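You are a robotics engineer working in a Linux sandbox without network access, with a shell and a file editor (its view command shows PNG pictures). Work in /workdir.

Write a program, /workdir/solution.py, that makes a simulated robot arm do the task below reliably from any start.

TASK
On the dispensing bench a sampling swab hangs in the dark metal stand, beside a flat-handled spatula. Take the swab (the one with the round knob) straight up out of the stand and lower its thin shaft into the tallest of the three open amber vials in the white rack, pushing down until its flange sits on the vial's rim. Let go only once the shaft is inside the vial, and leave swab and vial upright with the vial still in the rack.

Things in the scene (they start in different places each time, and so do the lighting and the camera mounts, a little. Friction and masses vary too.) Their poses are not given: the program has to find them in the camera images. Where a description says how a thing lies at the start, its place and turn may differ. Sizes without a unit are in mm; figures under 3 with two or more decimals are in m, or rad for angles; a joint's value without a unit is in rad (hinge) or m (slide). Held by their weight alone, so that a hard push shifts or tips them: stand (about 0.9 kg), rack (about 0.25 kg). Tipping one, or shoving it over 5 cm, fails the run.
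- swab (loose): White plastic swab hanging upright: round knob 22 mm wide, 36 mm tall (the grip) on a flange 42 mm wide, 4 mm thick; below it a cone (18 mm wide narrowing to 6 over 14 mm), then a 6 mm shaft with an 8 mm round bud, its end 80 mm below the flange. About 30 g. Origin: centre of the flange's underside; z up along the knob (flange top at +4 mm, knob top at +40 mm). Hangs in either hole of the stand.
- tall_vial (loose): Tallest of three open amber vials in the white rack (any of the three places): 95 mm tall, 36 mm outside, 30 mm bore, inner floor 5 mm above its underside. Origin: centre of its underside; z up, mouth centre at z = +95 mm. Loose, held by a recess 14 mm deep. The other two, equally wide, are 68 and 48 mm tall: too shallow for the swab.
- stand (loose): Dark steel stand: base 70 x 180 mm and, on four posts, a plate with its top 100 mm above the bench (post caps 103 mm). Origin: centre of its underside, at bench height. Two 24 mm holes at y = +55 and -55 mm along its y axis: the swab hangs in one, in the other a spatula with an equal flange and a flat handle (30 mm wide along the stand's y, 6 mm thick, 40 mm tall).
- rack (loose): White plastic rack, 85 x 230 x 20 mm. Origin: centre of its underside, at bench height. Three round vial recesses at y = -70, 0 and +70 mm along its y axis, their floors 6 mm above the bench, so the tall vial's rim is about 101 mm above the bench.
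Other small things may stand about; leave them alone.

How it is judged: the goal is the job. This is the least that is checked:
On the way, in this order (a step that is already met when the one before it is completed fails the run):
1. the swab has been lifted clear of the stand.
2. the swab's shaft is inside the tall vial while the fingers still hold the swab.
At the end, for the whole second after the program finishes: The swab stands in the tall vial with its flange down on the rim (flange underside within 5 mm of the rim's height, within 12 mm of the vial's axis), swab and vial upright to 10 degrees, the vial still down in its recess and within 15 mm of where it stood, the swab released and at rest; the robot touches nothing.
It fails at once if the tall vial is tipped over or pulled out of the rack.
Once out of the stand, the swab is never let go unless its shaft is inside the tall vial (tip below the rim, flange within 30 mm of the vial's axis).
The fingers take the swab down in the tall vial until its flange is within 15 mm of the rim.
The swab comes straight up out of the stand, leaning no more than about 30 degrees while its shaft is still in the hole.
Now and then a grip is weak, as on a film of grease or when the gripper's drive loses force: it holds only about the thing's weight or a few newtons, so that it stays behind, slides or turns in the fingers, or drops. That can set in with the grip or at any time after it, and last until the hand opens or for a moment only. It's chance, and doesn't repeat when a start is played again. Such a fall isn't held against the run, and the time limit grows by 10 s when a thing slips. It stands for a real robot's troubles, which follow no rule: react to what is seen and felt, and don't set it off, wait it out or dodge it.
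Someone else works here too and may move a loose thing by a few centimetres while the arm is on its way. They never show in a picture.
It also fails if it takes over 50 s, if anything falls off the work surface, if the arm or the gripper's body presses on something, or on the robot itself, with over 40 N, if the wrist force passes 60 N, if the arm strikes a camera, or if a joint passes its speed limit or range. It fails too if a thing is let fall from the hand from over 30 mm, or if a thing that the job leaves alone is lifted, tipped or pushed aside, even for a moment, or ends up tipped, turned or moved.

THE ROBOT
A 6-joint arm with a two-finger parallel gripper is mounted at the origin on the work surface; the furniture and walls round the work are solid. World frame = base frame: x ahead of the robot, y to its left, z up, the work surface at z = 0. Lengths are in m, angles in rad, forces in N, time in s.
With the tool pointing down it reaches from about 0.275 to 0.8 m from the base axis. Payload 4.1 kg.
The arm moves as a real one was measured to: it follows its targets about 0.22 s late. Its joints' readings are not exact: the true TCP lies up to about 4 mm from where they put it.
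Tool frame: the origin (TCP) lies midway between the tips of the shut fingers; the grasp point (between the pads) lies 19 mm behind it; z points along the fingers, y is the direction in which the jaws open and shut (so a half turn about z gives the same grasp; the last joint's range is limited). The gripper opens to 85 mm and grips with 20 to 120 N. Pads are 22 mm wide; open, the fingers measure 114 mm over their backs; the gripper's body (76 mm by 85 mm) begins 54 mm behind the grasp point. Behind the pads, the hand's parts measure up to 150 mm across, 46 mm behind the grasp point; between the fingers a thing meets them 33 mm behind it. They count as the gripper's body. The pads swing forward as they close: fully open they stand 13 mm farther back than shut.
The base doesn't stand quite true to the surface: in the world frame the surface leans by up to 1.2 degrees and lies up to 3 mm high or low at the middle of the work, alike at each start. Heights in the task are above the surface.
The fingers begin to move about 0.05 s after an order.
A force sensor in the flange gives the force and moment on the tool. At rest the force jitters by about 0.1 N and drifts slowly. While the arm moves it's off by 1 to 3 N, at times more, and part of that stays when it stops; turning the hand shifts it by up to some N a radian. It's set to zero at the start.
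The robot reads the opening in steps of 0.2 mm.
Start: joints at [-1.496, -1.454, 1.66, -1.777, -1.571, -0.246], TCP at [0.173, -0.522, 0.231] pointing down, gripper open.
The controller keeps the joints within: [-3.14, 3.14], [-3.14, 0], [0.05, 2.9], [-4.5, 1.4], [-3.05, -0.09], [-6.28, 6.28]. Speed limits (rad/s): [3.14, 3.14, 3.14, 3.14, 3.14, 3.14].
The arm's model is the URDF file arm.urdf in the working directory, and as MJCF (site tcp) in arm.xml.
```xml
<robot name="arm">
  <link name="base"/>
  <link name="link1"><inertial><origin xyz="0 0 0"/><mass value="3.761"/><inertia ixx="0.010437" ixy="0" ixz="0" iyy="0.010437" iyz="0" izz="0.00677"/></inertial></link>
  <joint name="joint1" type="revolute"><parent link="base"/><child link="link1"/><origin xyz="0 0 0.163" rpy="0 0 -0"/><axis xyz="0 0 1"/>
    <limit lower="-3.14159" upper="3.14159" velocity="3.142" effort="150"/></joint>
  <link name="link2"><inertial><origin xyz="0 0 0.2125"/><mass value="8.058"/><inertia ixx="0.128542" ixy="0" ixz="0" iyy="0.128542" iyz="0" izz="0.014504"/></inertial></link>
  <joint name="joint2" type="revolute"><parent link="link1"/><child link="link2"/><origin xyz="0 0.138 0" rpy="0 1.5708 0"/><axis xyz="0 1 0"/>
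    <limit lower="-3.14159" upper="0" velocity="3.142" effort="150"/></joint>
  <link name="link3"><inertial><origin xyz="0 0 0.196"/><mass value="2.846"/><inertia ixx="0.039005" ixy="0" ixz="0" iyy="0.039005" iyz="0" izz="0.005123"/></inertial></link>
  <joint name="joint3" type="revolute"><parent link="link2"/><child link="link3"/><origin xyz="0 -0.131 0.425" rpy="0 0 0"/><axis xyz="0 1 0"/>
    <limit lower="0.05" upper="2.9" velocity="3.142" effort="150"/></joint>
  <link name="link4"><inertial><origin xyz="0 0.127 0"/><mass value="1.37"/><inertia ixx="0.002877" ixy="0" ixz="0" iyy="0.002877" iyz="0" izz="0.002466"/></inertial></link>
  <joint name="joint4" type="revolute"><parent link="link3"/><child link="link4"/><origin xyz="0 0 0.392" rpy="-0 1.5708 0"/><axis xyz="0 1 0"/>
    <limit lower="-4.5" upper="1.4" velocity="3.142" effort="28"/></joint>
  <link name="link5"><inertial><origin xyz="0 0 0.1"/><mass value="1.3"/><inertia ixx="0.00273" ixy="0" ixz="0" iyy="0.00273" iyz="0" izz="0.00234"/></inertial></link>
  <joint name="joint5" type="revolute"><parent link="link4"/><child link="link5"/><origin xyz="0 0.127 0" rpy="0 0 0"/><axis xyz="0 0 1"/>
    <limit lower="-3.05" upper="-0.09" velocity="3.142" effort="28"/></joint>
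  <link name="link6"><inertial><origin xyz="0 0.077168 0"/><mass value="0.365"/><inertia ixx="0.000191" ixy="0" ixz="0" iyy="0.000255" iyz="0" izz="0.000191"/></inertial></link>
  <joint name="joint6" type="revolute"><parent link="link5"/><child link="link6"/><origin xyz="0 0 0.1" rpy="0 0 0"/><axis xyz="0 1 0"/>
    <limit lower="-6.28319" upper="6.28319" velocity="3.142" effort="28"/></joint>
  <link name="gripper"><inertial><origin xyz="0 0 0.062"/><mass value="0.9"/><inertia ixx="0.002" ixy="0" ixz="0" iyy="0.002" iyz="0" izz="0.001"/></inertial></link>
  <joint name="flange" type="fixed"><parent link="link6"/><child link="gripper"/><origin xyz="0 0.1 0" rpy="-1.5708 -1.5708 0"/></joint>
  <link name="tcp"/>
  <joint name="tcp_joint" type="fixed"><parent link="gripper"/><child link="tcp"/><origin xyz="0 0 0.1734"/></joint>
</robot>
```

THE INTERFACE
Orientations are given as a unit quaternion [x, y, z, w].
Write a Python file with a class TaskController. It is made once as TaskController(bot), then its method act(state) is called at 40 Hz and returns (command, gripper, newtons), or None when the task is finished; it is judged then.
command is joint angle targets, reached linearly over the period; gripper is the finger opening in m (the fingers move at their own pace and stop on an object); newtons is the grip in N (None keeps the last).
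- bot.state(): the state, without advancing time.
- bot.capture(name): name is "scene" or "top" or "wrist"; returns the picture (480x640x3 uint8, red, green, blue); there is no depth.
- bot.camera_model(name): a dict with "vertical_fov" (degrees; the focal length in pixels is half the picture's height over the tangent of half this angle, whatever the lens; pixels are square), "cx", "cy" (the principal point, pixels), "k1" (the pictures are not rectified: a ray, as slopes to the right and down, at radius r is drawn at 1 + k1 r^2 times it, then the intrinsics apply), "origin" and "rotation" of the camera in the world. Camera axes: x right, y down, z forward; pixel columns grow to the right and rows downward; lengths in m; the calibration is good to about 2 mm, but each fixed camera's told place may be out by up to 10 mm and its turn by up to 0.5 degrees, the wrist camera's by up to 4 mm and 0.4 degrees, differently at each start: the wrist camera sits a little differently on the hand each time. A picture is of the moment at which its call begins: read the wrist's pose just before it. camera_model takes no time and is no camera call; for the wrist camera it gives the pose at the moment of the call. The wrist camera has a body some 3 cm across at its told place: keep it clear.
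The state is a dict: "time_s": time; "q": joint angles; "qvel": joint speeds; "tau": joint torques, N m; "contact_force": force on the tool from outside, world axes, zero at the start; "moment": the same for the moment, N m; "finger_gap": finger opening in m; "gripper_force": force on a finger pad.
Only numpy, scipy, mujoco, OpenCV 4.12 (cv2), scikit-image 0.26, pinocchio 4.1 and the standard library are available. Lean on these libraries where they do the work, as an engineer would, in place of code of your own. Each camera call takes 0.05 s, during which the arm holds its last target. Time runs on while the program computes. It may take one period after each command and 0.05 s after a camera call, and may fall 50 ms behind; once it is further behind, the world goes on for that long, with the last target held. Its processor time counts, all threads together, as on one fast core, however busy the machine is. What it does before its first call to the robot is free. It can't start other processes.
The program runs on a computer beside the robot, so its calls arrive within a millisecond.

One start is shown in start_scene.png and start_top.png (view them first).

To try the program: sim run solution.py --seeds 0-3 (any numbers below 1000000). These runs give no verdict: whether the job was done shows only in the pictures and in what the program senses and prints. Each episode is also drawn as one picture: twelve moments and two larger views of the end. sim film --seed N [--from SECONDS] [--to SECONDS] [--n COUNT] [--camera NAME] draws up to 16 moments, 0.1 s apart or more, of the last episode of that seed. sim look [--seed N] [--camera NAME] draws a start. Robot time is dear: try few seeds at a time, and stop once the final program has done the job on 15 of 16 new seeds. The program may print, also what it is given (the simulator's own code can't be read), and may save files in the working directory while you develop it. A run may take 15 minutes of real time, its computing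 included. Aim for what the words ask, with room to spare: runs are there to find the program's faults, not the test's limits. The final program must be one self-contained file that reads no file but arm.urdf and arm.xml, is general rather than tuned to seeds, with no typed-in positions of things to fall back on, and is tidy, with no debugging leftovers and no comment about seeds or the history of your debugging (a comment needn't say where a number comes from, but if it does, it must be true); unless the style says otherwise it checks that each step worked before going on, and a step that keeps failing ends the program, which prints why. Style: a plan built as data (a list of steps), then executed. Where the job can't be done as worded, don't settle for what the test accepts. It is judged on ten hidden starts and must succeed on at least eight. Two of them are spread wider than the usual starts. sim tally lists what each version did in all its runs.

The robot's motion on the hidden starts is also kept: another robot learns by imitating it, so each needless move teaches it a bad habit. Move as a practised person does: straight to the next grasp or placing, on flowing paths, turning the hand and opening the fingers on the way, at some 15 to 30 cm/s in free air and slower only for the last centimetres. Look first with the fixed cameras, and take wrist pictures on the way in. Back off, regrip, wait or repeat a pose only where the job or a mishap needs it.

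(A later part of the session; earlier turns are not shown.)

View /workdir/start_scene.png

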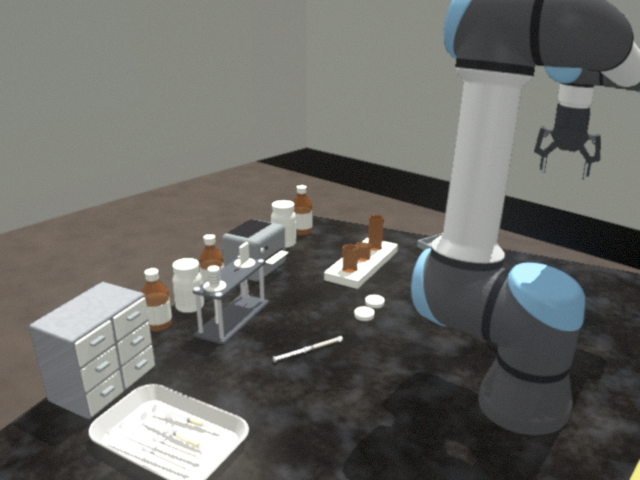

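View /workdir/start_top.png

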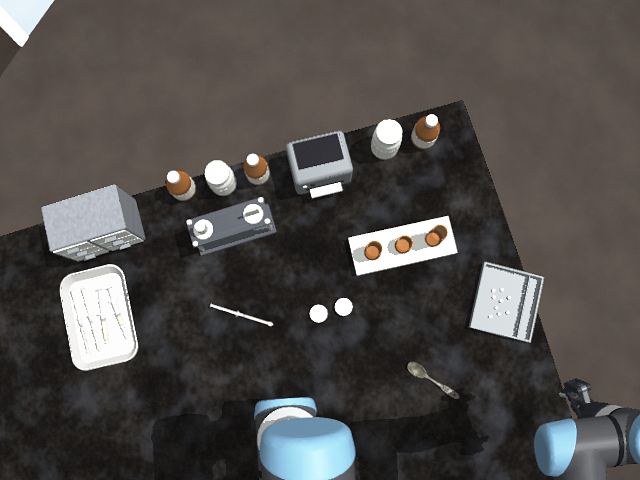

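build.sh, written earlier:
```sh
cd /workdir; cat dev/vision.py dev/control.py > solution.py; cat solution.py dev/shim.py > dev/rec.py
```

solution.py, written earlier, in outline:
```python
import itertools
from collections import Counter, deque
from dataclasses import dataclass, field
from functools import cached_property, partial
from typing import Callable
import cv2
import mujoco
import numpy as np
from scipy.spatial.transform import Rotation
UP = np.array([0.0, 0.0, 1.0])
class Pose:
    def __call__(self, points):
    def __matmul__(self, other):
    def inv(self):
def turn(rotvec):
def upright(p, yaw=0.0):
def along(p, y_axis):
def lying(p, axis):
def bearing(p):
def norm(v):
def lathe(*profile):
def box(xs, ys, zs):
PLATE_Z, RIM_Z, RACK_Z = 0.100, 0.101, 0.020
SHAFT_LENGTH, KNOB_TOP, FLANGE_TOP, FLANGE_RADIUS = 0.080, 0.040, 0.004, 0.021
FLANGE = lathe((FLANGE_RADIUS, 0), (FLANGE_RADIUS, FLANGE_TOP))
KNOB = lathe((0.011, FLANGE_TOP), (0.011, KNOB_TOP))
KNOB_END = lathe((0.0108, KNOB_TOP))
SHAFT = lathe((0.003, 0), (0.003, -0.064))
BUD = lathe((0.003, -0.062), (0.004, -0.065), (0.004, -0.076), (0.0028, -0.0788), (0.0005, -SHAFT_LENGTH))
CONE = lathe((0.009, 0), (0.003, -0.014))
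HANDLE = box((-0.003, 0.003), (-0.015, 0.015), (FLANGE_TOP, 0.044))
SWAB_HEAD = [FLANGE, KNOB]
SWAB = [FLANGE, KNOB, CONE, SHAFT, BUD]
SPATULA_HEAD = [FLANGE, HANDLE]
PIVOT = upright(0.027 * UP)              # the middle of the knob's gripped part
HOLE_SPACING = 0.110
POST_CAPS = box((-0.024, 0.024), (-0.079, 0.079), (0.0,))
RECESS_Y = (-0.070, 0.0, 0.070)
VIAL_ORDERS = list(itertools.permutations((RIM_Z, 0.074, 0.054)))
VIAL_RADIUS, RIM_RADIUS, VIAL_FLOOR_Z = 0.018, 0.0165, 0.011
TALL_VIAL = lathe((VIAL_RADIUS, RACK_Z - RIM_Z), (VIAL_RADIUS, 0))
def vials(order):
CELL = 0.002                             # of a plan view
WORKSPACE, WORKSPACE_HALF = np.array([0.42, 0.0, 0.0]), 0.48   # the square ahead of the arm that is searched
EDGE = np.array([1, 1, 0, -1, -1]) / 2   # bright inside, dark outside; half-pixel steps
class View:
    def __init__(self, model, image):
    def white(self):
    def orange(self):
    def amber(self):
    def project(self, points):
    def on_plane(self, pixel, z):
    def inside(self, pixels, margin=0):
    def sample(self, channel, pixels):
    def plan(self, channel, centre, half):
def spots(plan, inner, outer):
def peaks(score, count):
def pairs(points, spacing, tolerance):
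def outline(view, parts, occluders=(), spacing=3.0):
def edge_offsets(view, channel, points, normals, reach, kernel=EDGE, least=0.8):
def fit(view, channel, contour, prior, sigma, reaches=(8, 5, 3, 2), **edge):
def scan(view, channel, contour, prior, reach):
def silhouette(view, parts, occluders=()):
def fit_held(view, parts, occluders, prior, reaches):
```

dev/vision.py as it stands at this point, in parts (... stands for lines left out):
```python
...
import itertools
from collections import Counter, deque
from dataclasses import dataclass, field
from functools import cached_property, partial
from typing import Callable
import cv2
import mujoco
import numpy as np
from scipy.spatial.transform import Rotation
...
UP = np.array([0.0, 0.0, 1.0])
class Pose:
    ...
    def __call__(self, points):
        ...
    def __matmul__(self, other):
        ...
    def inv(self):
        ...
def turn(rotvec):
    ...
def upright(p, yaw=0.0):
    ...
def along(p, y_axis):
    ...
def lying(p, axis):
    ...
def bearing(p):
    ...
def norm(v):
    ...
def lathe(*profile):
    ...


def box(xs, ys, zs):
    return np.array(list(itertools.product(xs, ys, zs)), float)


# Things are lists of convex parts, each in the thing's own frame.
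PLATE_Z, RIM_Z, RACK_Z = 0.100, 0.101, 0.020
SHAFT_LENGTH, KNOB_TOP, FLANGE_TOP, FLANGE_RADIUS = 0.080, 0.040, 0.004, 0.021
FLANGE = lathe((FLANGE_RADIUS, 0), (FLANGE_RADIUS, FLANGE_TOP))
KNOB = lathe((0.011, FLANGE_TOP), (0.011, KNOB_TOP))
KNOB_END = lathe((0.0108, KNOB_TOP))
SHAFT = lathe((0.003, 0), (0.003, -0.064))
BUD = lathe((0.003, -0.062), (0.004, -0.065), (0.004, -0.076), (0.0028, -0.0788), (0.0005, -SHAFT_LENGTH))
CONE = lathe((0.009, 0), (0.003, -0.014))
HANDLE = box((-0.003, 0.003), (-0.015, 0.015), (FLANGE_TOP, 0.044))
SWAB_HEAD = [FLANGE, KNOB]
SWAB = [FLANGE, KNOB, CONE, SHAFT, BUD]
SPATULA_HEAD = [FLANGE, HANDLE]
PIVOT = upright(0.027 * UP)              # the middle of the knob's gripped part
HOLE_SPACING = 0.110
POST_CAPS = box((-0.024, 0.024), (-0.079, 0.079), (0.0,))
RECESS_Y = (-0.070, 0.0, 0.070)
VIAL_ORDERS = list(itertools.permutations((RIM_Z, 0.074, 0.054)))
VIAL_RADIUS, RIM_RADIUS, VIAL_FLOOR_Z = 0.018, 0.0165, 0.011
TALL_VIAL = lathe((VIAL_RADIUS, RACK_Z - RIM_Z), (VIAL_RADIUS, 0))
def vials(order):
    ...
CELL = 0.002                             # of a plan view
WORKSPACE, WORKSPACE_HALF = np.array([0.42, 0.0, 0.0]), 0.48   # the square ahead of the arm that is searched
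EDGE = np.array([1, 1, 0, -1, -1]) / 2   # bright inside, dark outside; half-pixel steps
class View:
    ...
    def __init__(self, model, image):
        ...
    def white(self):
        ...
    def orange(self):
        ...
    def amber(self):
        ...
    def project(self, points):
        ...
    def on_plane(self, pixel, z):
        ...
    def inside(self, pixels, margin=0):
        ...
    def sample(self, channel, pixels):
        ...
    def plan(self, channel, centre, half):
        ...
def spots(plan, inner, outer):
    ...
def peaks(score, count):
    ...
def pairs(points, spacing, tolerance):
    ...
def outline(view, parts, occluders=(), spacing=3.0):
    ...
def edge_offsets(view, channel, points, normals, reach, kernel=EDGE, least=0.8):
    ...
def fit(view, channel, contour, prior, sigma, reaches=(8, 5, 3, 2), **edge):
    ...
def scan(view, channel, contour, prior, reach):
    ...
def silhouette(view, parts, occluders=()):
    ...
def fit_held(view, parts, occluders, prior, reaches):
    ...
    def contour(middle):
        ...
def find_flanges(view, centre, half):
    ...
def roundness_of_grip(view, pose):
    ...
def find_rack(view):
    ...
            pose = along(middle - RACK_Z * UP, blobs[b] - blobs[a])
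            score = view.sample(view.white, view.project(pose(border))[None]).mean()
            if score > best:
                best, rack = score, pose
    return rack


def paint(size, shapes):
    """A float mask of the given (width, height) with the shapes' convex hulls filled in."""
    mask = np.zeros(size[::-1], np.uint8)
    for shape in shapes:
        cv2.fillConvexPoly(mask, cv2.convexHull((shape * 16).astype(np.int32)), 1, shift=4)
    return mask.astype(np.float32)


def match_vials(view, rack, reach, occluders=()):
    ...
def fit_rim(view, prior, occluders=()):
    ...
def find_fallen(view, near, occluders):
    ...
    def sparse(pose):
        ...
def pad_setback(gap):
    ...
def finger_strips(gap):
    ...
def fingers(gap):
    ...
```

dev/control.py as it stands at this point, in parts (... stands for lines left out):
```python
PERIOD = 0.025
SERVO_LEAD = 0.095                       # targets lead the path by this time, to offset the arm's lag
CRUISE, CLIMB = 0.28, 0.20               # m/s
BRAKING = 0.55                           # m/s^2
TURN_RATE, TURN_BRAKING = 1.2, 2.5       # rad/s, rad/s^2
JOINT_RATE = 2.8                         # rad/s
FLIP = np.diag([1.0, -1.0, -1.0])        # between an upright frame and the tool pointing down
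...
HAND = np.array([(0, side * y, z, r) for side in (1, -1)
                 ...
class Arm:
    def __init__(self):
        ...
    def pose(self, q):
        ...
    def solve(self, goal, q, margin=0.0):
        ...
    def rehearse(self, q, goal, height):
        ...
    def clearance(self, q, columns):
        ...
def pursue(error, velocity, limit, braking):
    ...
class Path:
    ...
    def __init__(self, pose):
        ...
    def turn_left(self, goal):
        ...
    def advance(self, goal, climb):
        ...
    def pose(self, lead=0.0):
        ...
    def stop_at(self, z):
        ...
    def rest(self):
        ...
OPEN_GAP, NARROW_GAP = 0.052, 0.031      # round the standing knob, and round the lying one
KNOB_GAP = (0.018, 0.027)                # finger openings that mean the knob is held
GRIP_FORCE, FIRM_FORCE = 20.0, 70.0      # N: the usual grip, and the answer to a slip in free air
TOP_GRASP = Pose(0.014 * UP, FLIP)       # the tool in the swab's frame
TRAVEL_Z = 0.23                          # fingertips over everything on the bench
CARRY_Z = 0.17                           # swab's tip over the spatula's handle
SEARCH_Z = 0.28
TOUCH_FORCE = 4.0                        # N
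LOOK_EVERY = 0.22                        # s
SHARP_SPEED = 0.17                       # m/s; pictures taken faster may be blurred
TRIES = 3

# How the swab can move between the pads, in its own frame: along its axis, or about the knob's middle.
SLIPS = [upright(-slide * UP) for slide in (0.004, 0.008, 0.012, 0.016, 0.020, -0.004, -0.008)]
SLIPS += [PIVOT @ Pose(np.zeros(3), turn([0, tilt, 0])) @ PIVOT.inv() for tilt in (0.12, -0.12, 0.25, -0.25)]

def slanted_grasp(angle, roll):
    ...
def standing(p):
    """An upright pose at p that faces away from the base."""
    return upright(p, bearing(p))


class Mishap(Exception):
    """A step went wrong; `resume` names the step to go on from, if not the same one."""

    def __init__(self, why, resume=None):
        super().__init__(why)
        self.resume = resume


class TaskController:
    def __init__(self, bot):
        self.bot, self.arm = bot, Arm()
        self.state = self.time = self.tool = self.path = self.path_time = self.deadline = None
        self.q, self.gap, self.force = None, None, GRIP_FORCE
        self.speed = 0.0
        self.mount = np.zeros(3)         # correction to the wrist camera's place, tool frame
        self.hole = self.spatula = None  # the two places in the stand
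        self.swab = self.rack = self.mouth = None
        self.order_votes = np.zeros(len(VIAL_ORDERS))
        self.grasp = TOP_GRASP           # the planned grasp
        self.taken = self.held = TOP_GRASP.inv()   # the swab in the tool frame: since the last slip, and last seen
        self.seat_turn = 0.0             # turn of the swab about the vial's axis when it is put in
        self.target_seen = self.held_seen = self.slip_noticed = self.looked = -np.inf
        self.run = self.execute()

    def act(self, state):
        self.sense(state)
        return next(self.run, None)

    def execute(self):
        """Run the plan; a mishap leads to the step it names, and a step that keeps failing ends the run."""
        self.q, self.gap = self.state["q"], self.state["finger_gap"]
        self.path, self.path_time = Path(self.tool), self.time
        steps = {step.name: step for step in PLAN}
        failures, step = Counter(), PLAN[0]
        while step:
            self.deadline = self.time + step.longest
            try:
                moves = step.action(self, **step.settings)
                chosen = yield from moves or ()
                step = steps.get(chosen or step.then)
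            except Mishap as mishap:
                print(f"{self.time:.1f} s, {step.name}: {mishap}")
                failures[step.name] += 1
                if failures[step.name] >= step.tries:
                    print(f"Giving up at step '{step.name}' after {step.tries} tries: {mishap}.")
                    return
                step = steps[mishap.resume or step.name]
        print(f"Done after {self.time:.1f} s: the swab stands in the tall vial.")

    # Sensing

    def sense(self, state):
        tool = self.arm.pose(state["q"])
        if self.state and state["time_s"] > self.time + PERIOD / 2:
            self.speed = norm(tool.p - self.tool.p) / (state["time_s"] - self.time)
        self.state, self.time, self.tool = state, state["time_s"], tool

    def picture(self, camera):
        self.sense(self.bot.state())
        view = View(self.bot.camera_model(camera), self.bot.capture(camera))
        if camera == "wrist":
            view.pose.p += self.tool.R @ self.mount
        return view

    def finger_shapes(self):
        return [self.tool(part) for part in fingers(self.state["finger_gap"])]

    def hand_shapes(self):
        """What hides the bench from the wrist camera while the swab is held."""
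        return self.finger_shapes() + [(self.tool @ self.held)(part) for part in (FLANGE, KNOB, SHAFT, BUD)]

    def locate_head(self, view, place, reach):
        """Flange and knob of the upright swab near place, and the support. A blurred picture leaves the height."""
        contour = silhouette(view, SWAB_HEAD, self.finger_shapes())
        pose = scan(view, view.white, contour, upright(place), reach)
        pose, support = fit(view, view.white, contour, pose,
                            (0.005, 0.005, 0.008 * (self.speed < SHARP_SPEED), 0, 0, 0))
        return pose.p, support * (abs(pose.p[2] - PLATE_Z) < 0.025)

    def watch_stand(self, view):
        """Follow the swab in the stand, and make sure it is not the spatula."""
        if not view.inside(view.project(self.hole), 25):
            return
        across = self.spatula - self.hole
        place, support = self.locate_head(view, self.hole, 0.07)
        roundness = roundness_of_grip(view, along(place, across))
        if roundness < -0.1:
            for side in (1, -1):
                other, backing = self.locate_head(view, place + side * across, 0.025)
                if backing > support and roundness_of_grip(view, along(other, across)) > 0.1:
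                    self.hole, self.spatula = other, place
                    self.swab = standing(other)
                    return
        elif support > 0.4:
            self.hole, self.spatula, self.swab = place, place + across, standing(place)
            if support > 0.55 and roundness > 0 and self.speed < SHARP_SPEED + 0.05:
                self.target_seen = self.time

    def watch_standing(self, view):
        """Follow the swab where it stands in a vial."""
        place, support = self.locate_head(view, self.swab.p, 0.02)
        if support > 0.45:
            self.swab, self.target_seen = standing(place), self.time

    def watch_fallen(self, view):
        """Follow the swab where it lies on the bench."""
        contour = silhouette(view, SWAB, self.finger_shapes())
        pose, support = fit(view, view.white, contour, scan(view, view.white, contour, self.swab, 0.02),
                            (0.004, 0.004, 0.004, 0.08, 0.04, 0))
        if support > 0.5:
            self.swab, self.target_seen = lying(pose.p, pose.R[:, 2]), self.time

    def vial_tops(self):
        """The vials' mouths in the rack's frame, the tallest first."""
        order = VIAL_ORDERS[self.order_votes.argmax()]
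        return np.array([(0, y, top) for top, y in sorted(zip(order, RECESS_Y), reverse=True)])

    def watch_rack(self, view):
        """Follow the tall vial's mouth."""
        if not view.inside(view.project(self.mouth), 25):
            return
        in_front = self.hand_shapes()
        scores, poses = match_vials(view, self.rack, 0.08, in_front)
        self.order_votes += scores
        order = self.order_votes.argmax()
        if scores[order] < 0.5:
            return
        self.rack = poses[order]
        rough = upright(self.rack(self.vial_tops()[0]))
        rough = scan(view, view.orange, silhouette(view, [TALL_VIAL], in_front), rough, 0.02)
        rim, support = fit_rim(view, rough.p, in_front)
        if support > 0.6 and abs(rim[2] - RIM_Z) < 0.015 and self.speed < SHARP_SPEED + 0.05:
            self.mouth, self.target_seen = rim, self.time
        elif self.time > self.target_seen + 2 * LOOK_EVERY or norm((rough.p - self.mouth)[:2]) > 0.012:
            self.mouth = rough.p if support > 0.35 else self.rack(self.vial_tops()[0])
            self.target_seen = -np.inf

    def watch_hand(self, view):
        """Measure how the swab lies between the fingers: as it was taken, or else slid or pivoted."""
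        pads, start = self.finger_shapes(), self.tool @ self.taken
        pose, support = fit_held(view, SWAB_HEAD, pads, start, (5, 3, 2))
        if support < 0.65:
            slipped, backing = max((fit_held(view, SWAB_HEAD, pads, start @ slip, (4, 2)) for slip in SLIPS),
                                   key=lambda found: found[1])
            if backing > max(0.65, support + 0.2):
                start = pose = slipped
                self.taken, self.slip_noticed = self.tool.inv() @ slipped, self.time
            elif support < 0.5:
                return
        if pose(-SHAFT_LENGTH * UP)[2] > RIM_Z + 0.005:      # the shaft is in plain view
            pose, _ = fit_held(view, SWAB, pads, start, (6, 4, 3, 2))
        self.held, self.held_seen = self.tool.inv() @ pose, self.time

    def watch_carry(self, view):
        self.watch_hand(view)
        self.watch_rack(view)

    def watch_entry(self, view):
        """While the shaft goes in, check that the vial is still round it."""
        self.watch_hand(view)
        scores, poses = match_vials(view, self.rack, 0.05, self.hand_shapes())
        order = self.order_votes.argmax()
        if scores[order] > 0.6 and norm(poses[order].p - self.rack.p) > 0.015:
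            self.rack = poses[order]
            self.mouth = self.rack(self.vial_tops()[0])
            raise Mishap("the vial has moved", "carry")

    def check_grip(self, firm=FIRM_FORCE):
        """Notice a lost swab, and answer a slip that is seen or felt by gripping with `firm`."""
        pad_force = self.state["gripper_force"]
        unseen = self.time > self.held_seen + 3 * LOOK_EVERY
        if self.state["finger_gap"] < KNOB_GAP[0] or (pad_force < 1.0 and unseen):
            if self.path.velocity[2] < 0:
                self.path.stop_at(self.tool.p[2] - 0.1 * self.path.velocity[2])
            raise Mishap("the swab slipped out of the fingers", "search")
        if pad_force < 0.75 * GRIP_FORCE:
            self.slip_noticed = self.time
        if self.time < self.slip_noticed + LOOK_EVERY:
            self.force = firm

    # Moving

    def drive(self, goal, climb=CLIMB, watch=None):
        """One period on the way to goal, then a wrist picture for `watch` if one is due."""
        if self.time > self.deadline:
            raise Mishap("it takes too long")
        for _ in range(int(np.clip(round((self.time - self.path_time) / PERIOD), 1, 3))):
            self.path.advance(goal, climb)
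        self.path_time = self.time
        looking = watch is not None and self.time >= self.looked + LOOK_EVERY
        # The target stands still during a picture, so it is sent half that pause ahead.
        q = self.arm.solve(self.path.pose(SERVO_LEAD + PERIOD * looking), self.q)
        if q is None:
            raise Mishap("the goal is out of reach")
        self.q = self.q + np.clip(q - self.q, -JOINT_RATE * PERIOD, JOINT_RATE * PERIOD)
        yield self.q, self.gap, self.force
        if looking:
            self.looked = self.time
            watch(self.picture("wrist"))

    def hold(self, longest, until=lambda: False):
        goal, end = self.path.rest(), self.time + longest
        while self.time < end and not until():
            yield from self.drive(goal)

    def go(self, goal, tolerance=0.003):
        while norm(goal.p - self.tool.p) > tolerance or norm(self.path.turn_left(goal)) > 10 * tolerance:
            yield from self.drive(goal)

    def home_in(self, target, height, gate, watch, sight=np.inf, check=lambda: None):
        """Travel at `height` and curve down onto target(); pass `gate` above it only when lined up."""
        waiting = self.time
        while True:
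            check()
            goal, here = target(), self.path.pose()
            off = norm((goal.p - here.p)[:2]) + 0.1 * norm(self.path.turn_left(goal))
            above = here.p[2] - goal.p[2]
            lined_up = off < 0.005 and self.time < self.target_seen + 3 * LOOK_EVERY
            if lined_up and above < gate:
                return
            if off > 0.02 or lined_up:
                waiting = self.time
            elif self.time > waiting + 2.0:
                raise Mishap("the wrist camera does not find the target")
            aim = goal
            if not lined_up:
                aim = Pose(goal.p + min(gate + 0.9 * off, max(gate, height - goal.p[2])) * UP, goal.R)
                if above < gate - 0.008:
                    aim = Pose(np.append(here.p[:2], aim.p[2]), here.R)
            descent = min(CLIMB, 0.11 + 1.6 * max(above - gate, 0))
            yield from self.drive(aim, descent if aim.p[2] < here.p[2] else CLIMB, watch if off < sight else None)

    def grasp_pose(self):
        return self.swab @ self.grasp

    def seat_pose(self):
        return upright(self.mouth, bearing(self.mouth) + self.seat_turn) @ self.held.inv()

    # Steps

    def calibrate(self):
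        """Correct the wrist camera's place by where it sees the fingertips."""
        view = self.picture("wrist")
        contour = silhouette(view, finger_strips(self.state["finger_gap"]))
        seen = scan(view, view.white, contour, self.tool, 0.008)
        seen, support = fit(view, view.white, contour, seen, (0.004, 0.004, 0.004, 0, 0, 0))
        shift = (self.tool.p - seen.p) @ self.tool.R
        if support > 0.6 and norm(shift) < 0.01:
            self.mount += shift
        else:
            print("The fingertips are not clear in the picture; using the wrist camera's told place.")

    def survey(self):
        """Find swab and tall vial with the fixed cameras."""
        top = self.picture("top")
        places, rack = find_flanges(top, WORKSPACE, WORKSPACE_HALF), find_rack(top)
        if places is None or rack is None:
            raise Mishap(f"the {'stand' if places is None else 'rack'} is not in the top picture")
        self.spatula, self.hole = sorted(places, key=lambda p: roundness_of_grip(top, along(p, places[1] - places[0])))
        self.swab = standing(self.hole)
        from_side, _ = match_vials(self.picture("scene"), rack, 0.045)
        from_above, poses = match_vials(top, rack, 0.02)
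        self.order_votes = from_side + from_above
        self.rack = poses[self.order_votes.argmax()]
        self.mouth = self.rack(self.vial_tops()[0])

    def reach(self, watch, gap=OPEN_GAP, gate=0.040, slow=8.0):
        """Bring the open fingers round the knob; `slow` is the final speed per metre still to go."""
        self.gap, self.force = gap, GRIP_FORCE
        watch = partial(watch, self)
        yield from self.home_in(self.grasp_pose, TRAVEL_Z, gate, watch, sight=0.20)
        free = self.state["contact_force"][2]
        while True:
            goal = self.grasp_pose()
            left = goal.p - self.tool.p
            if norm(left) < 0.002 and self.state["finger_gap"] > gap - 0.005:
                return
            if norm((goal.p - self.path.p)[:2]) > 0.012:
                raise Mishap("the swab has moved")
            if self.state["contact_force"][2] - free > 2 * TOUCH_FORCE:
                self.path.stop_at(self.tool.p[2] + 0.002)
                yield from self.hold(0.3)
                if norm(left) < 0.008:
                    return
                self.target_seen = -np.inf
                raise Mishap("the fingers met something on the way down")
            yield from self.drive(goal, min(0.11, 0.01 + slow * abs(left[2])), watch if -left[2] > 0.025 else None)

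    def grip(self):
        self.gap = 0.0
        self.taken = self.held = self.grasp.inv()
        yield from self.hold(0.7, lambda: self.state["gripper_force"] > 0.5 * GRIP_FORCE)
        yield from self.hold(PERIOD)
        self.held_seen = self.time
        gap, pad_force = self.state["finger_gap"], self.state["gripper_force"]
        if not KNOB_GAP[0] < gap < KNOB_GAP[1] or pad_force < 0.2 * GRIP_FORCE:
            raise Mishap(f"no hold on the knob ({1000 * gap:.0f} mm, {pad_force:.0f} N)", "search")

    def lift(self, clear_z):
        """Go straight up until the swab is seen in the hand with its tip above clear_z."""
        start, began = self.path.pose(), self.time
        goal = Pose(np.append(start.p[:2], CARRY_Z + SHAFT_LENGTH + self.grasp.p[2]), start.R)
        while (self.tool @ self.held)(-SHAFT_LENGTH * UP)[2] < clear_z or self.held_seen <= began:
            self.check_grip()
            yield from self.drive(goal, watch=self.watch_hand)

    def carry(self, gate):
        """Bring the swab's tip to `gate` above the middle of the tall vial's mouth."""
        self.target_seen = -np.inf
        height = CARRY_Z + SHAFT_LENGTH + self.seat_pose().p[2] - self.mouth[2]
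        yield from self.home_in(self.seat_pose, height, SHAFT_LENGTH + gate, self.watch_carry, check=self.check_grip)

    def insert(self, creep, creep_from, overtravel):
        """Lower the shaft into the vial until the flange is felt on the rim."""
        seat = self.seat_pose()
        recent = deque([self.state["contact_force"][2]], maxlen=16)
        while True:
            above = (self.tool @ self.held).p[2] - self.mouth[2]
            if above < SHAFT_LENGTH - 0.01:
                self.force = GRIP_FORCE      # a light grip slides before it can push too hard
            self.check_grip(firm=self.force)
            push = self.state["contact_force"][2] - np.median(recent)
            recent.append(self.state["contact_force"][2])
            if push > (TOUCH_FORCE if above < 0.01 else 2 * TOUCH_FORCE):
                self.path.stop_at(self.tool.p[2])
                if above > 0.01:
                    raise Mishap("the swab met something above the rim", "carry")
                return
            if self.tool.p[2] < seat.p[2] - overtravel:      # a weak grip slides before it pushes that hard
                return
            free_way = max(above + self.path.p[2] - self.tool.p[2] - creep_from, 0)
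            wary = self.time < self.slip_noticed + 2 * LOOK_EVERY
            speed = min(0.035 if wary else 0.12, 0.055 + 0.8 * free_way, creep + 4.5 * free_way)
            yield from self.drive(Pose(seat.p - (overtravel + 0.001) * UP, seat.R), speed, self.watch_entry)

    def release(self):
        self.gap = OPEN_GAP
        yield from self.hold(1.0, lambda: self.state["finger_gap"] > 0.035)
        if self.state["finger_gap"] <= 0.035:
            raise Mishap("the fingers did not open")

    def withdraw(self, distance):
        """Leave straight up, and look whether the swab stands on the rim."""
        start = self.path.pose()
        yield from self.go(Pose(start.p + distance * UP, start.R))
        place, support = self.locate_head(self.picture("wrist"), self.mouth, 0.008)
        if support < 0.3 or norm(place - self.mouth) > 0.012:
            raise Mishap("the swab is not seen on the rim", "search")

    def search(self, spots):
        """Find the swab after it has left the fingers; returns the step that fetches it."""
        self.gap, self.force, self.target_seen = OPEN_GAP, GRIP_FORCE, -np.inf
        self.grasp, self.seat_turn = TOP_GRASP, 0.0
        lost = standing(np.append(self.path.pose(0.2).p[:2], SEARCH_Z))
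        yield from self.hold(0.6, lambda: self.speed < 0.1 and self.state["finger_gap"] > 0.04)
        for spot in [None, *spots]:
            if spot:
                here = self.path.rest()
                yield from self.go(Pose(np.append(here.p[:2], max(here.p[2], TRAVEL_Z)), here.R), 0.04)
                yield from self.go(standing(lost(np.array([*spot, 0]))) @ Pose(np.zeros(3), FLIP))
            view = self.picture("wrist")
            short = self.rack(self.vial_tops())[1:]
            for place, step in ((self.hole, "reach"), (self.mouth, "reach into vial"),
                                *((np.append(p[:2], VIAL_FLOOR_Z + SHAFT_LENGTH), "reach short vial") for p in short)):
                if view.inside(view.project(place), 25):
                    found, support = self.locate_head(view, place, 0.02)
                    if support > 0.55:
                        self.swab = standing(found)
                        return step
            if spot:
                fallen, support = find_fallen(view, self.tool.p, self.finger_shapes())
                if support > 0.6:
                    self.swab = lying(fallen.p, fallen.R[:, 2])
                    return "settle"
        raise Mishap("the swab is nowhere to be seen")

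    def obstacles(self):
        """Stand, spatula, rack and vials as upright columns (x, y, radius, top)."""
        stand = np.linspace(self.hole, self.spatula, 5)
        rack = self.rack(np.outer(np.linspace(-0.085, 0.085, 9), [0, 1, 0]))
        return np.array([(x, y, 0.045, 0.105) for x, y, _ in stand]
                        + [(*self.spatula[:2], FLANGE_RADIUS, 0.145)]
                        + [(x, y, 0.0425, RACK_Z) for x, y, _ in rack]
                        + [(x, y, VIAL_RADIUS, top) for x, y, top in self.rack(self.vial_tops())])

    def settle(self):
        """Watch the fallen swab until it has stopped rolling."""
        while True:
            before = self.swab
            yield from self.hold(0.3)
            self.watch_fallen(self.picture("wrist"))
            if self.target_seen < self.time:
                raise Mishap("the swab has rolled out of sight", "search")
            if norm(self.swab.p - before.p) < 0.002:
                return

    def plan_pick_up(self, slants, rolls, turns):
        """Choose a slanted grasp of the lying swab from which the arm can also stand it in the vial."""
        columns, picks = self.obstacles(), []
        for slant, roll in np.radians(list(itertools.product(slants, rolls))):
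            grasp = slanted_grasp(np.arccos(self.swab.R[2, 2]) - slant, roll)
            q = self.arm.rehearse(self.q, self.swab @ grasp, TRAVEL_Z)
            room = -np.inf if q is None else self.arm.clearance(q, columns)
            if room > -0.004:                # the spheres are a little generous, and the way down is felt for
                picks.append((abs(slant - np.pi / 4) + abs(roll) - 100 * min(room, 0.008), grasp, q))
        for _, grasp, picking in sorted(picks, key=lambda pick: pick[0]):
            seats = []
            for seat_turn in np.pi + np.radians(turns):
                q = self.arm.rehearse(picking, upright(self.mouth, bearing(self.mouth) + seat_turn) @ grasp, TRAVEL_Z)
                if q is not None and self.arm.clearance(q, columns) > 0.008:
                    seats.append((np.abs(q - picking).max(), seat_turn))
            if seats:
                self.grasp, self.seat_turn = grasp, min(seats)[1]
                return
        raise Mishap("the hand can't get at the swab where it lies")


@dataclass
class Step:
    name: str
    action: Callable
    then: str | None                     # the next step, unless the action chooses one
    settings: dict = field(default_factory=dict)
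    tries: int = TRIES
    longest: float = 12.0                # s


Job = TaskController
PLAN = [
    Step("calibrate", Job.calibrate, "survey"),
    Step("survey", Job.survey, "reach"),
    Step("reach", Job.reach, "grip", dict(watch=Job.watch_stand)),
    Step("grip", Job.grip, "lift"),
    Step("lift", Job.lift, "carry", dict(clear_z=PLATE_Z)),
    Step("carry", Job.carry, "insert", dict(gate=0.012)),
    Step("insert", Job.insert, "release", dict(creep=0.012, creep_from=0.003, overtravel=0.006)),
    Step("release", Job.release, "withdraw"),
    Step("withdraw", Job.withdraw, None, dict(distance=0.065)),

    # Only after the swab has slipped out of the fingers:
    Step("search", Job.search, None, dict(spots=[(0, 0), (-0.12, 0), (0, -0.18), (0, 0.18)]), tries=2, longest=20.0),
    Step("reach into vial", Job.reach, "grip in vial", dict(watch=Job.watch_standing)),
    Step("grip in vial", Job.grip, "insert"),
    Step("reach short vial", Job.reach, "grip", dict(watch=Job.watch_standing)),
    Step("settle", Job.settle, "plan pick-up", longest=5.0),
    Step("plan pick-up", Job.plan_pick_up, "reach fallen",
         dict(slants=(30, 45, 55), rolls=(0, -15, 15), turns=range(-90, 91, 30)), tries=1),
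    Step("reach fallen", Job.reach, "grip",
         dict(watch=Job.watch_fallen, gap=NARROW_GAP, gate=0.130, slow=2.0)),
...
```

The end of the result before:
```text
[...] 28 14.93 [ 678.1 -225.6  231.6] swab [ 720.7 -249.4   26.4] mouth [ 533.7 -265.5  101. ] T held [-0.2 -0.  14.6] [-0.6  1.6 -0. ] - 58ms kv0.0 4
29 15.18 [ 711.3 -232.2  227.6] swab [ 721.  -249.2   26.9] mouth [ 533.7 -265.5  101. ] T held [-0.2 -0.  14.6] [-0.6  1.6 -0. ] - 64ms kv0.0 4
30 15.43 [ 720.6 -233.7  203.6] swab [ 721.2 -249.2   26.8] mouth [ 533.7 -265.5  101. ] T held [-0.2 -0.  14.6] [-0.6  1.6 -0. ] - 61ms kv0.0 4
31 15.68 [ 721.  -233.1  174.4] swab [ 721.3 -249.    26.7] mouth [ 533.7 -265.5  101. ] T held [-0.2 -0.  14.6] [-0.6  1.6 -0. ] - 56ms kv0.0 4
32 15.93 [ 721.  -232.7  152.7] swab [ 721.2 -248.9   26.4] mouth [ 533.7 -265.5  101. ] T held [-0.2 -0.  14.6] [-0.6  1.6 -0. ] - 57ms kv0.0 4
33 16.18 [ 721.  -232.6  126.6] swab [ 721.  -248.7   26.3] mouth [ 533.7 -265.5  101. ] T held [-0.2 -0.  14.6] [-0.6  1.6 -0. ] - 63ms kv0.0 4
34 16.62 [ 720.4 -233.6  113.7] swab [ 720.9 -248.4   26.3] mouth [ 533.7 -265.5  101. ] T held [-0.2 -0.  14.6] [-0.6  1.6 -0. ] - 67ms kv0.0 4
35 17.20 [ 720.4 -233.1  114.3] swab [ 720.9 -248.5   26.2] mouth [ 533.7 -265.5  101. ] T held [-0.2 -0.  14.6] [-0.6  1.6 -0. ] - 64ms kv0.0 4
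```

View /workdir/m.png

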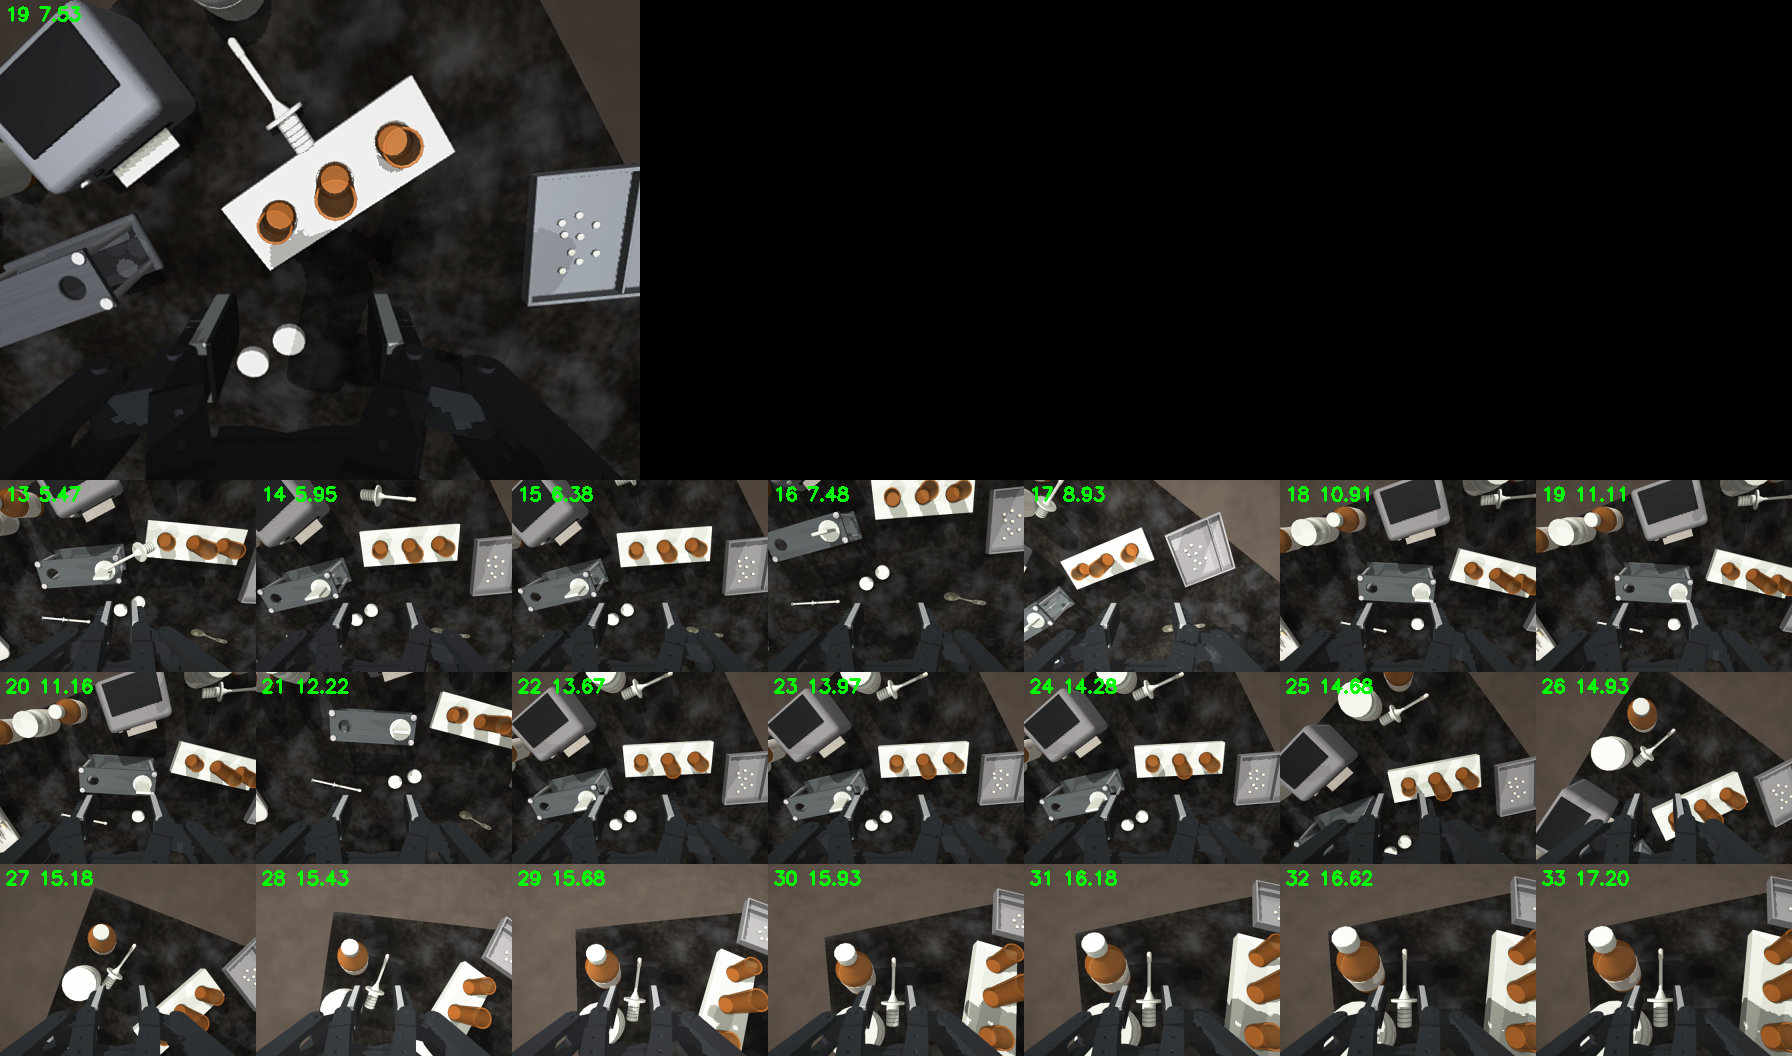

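```bash
cd /workdir; python3 - <<'E'
def R(a,b):
    global s
    assert s.count(a)==1,(a,s.count(a)); s=s.replace(a,b)
s=open('dev/vision.py').read()
R('''def paint(''','''def find_clutter(view, known):
    """Upright columns (x, y, radius, top) over whatever is bulky and not among the known columns."""
    plan, grid = view.plan(view.white + 10 * view.amber, WORKSPACE + CLUTTER_Z / 2 * UP, WORKSPACE_HALF)
    bulky = (plan > 1.45 * np.percentile(plan, 25)).astype(np.uint8)
    for operation, width in ((cv2.MORPH_CLOSE, 5), (cv2.MORPH_OPEN, 19)):
        bulky = cv2.morphologyEx(bulky, operation, cv2.getStructuringElement(cv2.MORPH_ELLIPSE, (width, width)))
    places = grid[::5, ::5][bulky[::5, ::5] > 0][:, :2]
    apart = np.linalg.norm(places[:, None] - known[:, :2], axis=-1) - known[:, 2]
    return np.array([(x, y, 0.005, CLUTTER_Z) for x, y in places[apart.min(1) > 0.025]]).reshape(-1, 4)


def paint(''')
R("PLATE_Z, RIM_Z, RACK_Z = 0.100, 0.101, 0.020\n","PLATE_Z, RIM_Z, RACK_Z = 0.100, 0.101, 0.020\nCLUTTER_Z = 0.12                         # height assumed for other bulky things\n")
open('dev/vision.py','w').write(s)
s=open('dev/control.py').read()
R("        self.swab = self.rack = self.mouth = None","        self.swab = self.rack = self.mouth = self.clutter = None")
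R('''        self.mouth = self.rack(self.vial_tops()[0])

    def reach(self, watch, gap=OPEN_GAP, gate=0.040, slow=8.0):''','''        self.mouth = self.rack(self.vial_tops()[0])
        self.clutter = find_clutter(top, self.fixtures())

    def reach(self, watch, gap=OPEN_GAP, gate=0.040, speed=0.11, slow=8.0):''')
R("min(0.11, 0.01 + slow","min(speed, 0.01 + slow")
R("def obstacles(self)","def fixtures(self)")
R("columns, picks = self.obstacles(), []","columns, picks = np.vstack([self.fixtures(), self.clutter]), []")
R("gate=0.130, slow=2.0))","gate=0.130, speed=0.06, slow=2.0), tries=2)")
R("dict(spots=[(0, 0), (-0.12, 0), (0, -0.18), (0, 0.18)]), tries=2, longest=20.0)","\n         dict(spots=[(0, 0), (0.10, 0), (0, -0.18), (-0.12, 0), (0, 0.18)]), tries=1, longest=20.0)")
R("Job.search, None, \n","Job.search, None,\n")
R('''        return upright(self.mouth, bearing(self.mouth) + self.seat_turn) @ self.held.inv()
''','''        """The tool with the swab upright, the flange on the rim and the middle of the shaft on the vial's axis."""
        R = upright(self.mouth, bearing(self.mouth) + self.seat_turn).R @ self.taken.R.T
        middle = SHAFT_LENGTH / 2 * UP
        return Pose(self.mouth - middle - R @ self.held(-middle), R)
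''')
R("SHARP_SPEED = 0.17 ","SHARP_SPEED = 0.22 ")
s=s.replace("SHARP_SPEED + 0.05","SHARP_SPEED")
R('''            self.hole, self.spatula, self.swab = place, place + across, standing(place)
            if support > 0.55 and roundness > 0 and self.speed < SHARP_SPEED:
                self.target_seen = self.time
''','''            if support > 0.6 and roundness > 0 and self.speed < SHARP_SPEED:
                self.target_seen = self.time
            else:                        # good enough to steer by, but not for the height
                place = view.on_plane(view.project(place), self.hole[2])
            self.hole, self.spatula, self.swab = place, place + across, standing(place)
''')
open('dev/control.py','w').write(s)
E
sh dev/build.sh; cat > dev/t7.py <<'E'
import sys;sys.path.insert(0,'.')
from solution import *
import pickle,glob,time
class B:
    def __init__(s,p): s.p={x[0]:x for x in p[:3]}
    def state(s): return s.p['top'][1]
    def camera_model(s,n): return s.p[n][2]
    def capture(s,n): return s.p[n][3]
o=[]
for f in sorted(glob.glob('data/run*'))[::3]:
    log,pics,notes=pickle.load(open(f,'rb'));C=TaskController(B(pics));t=time.process_time();C.survey();print(time.process_time()-t,len(C.clutter))
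    v=View(*pics[1][2:]);im=v.image.copy()
    for u in v.project(np.c_[C.clutter[:,:2],np.full(len(C.clutter),.06)]): cv2.circle(im,tuple(u.astype(int)),1,(255,0,0),-1)
    o.append(im)
cv2.imwrite('m.png',np.vstack([np.hstack(o[:3]),np.hstack(o[3:6])])[...,::-1])
E
python3 dev/t7.py
```

View /workdir/m.png

```text
0.28583924800000005 1023
0.3096068719999998 2915
0.23223649099999966 1595
0.35267921999999974 1128
0.20066586499999994 1303
0.19309616500000004 1070
```

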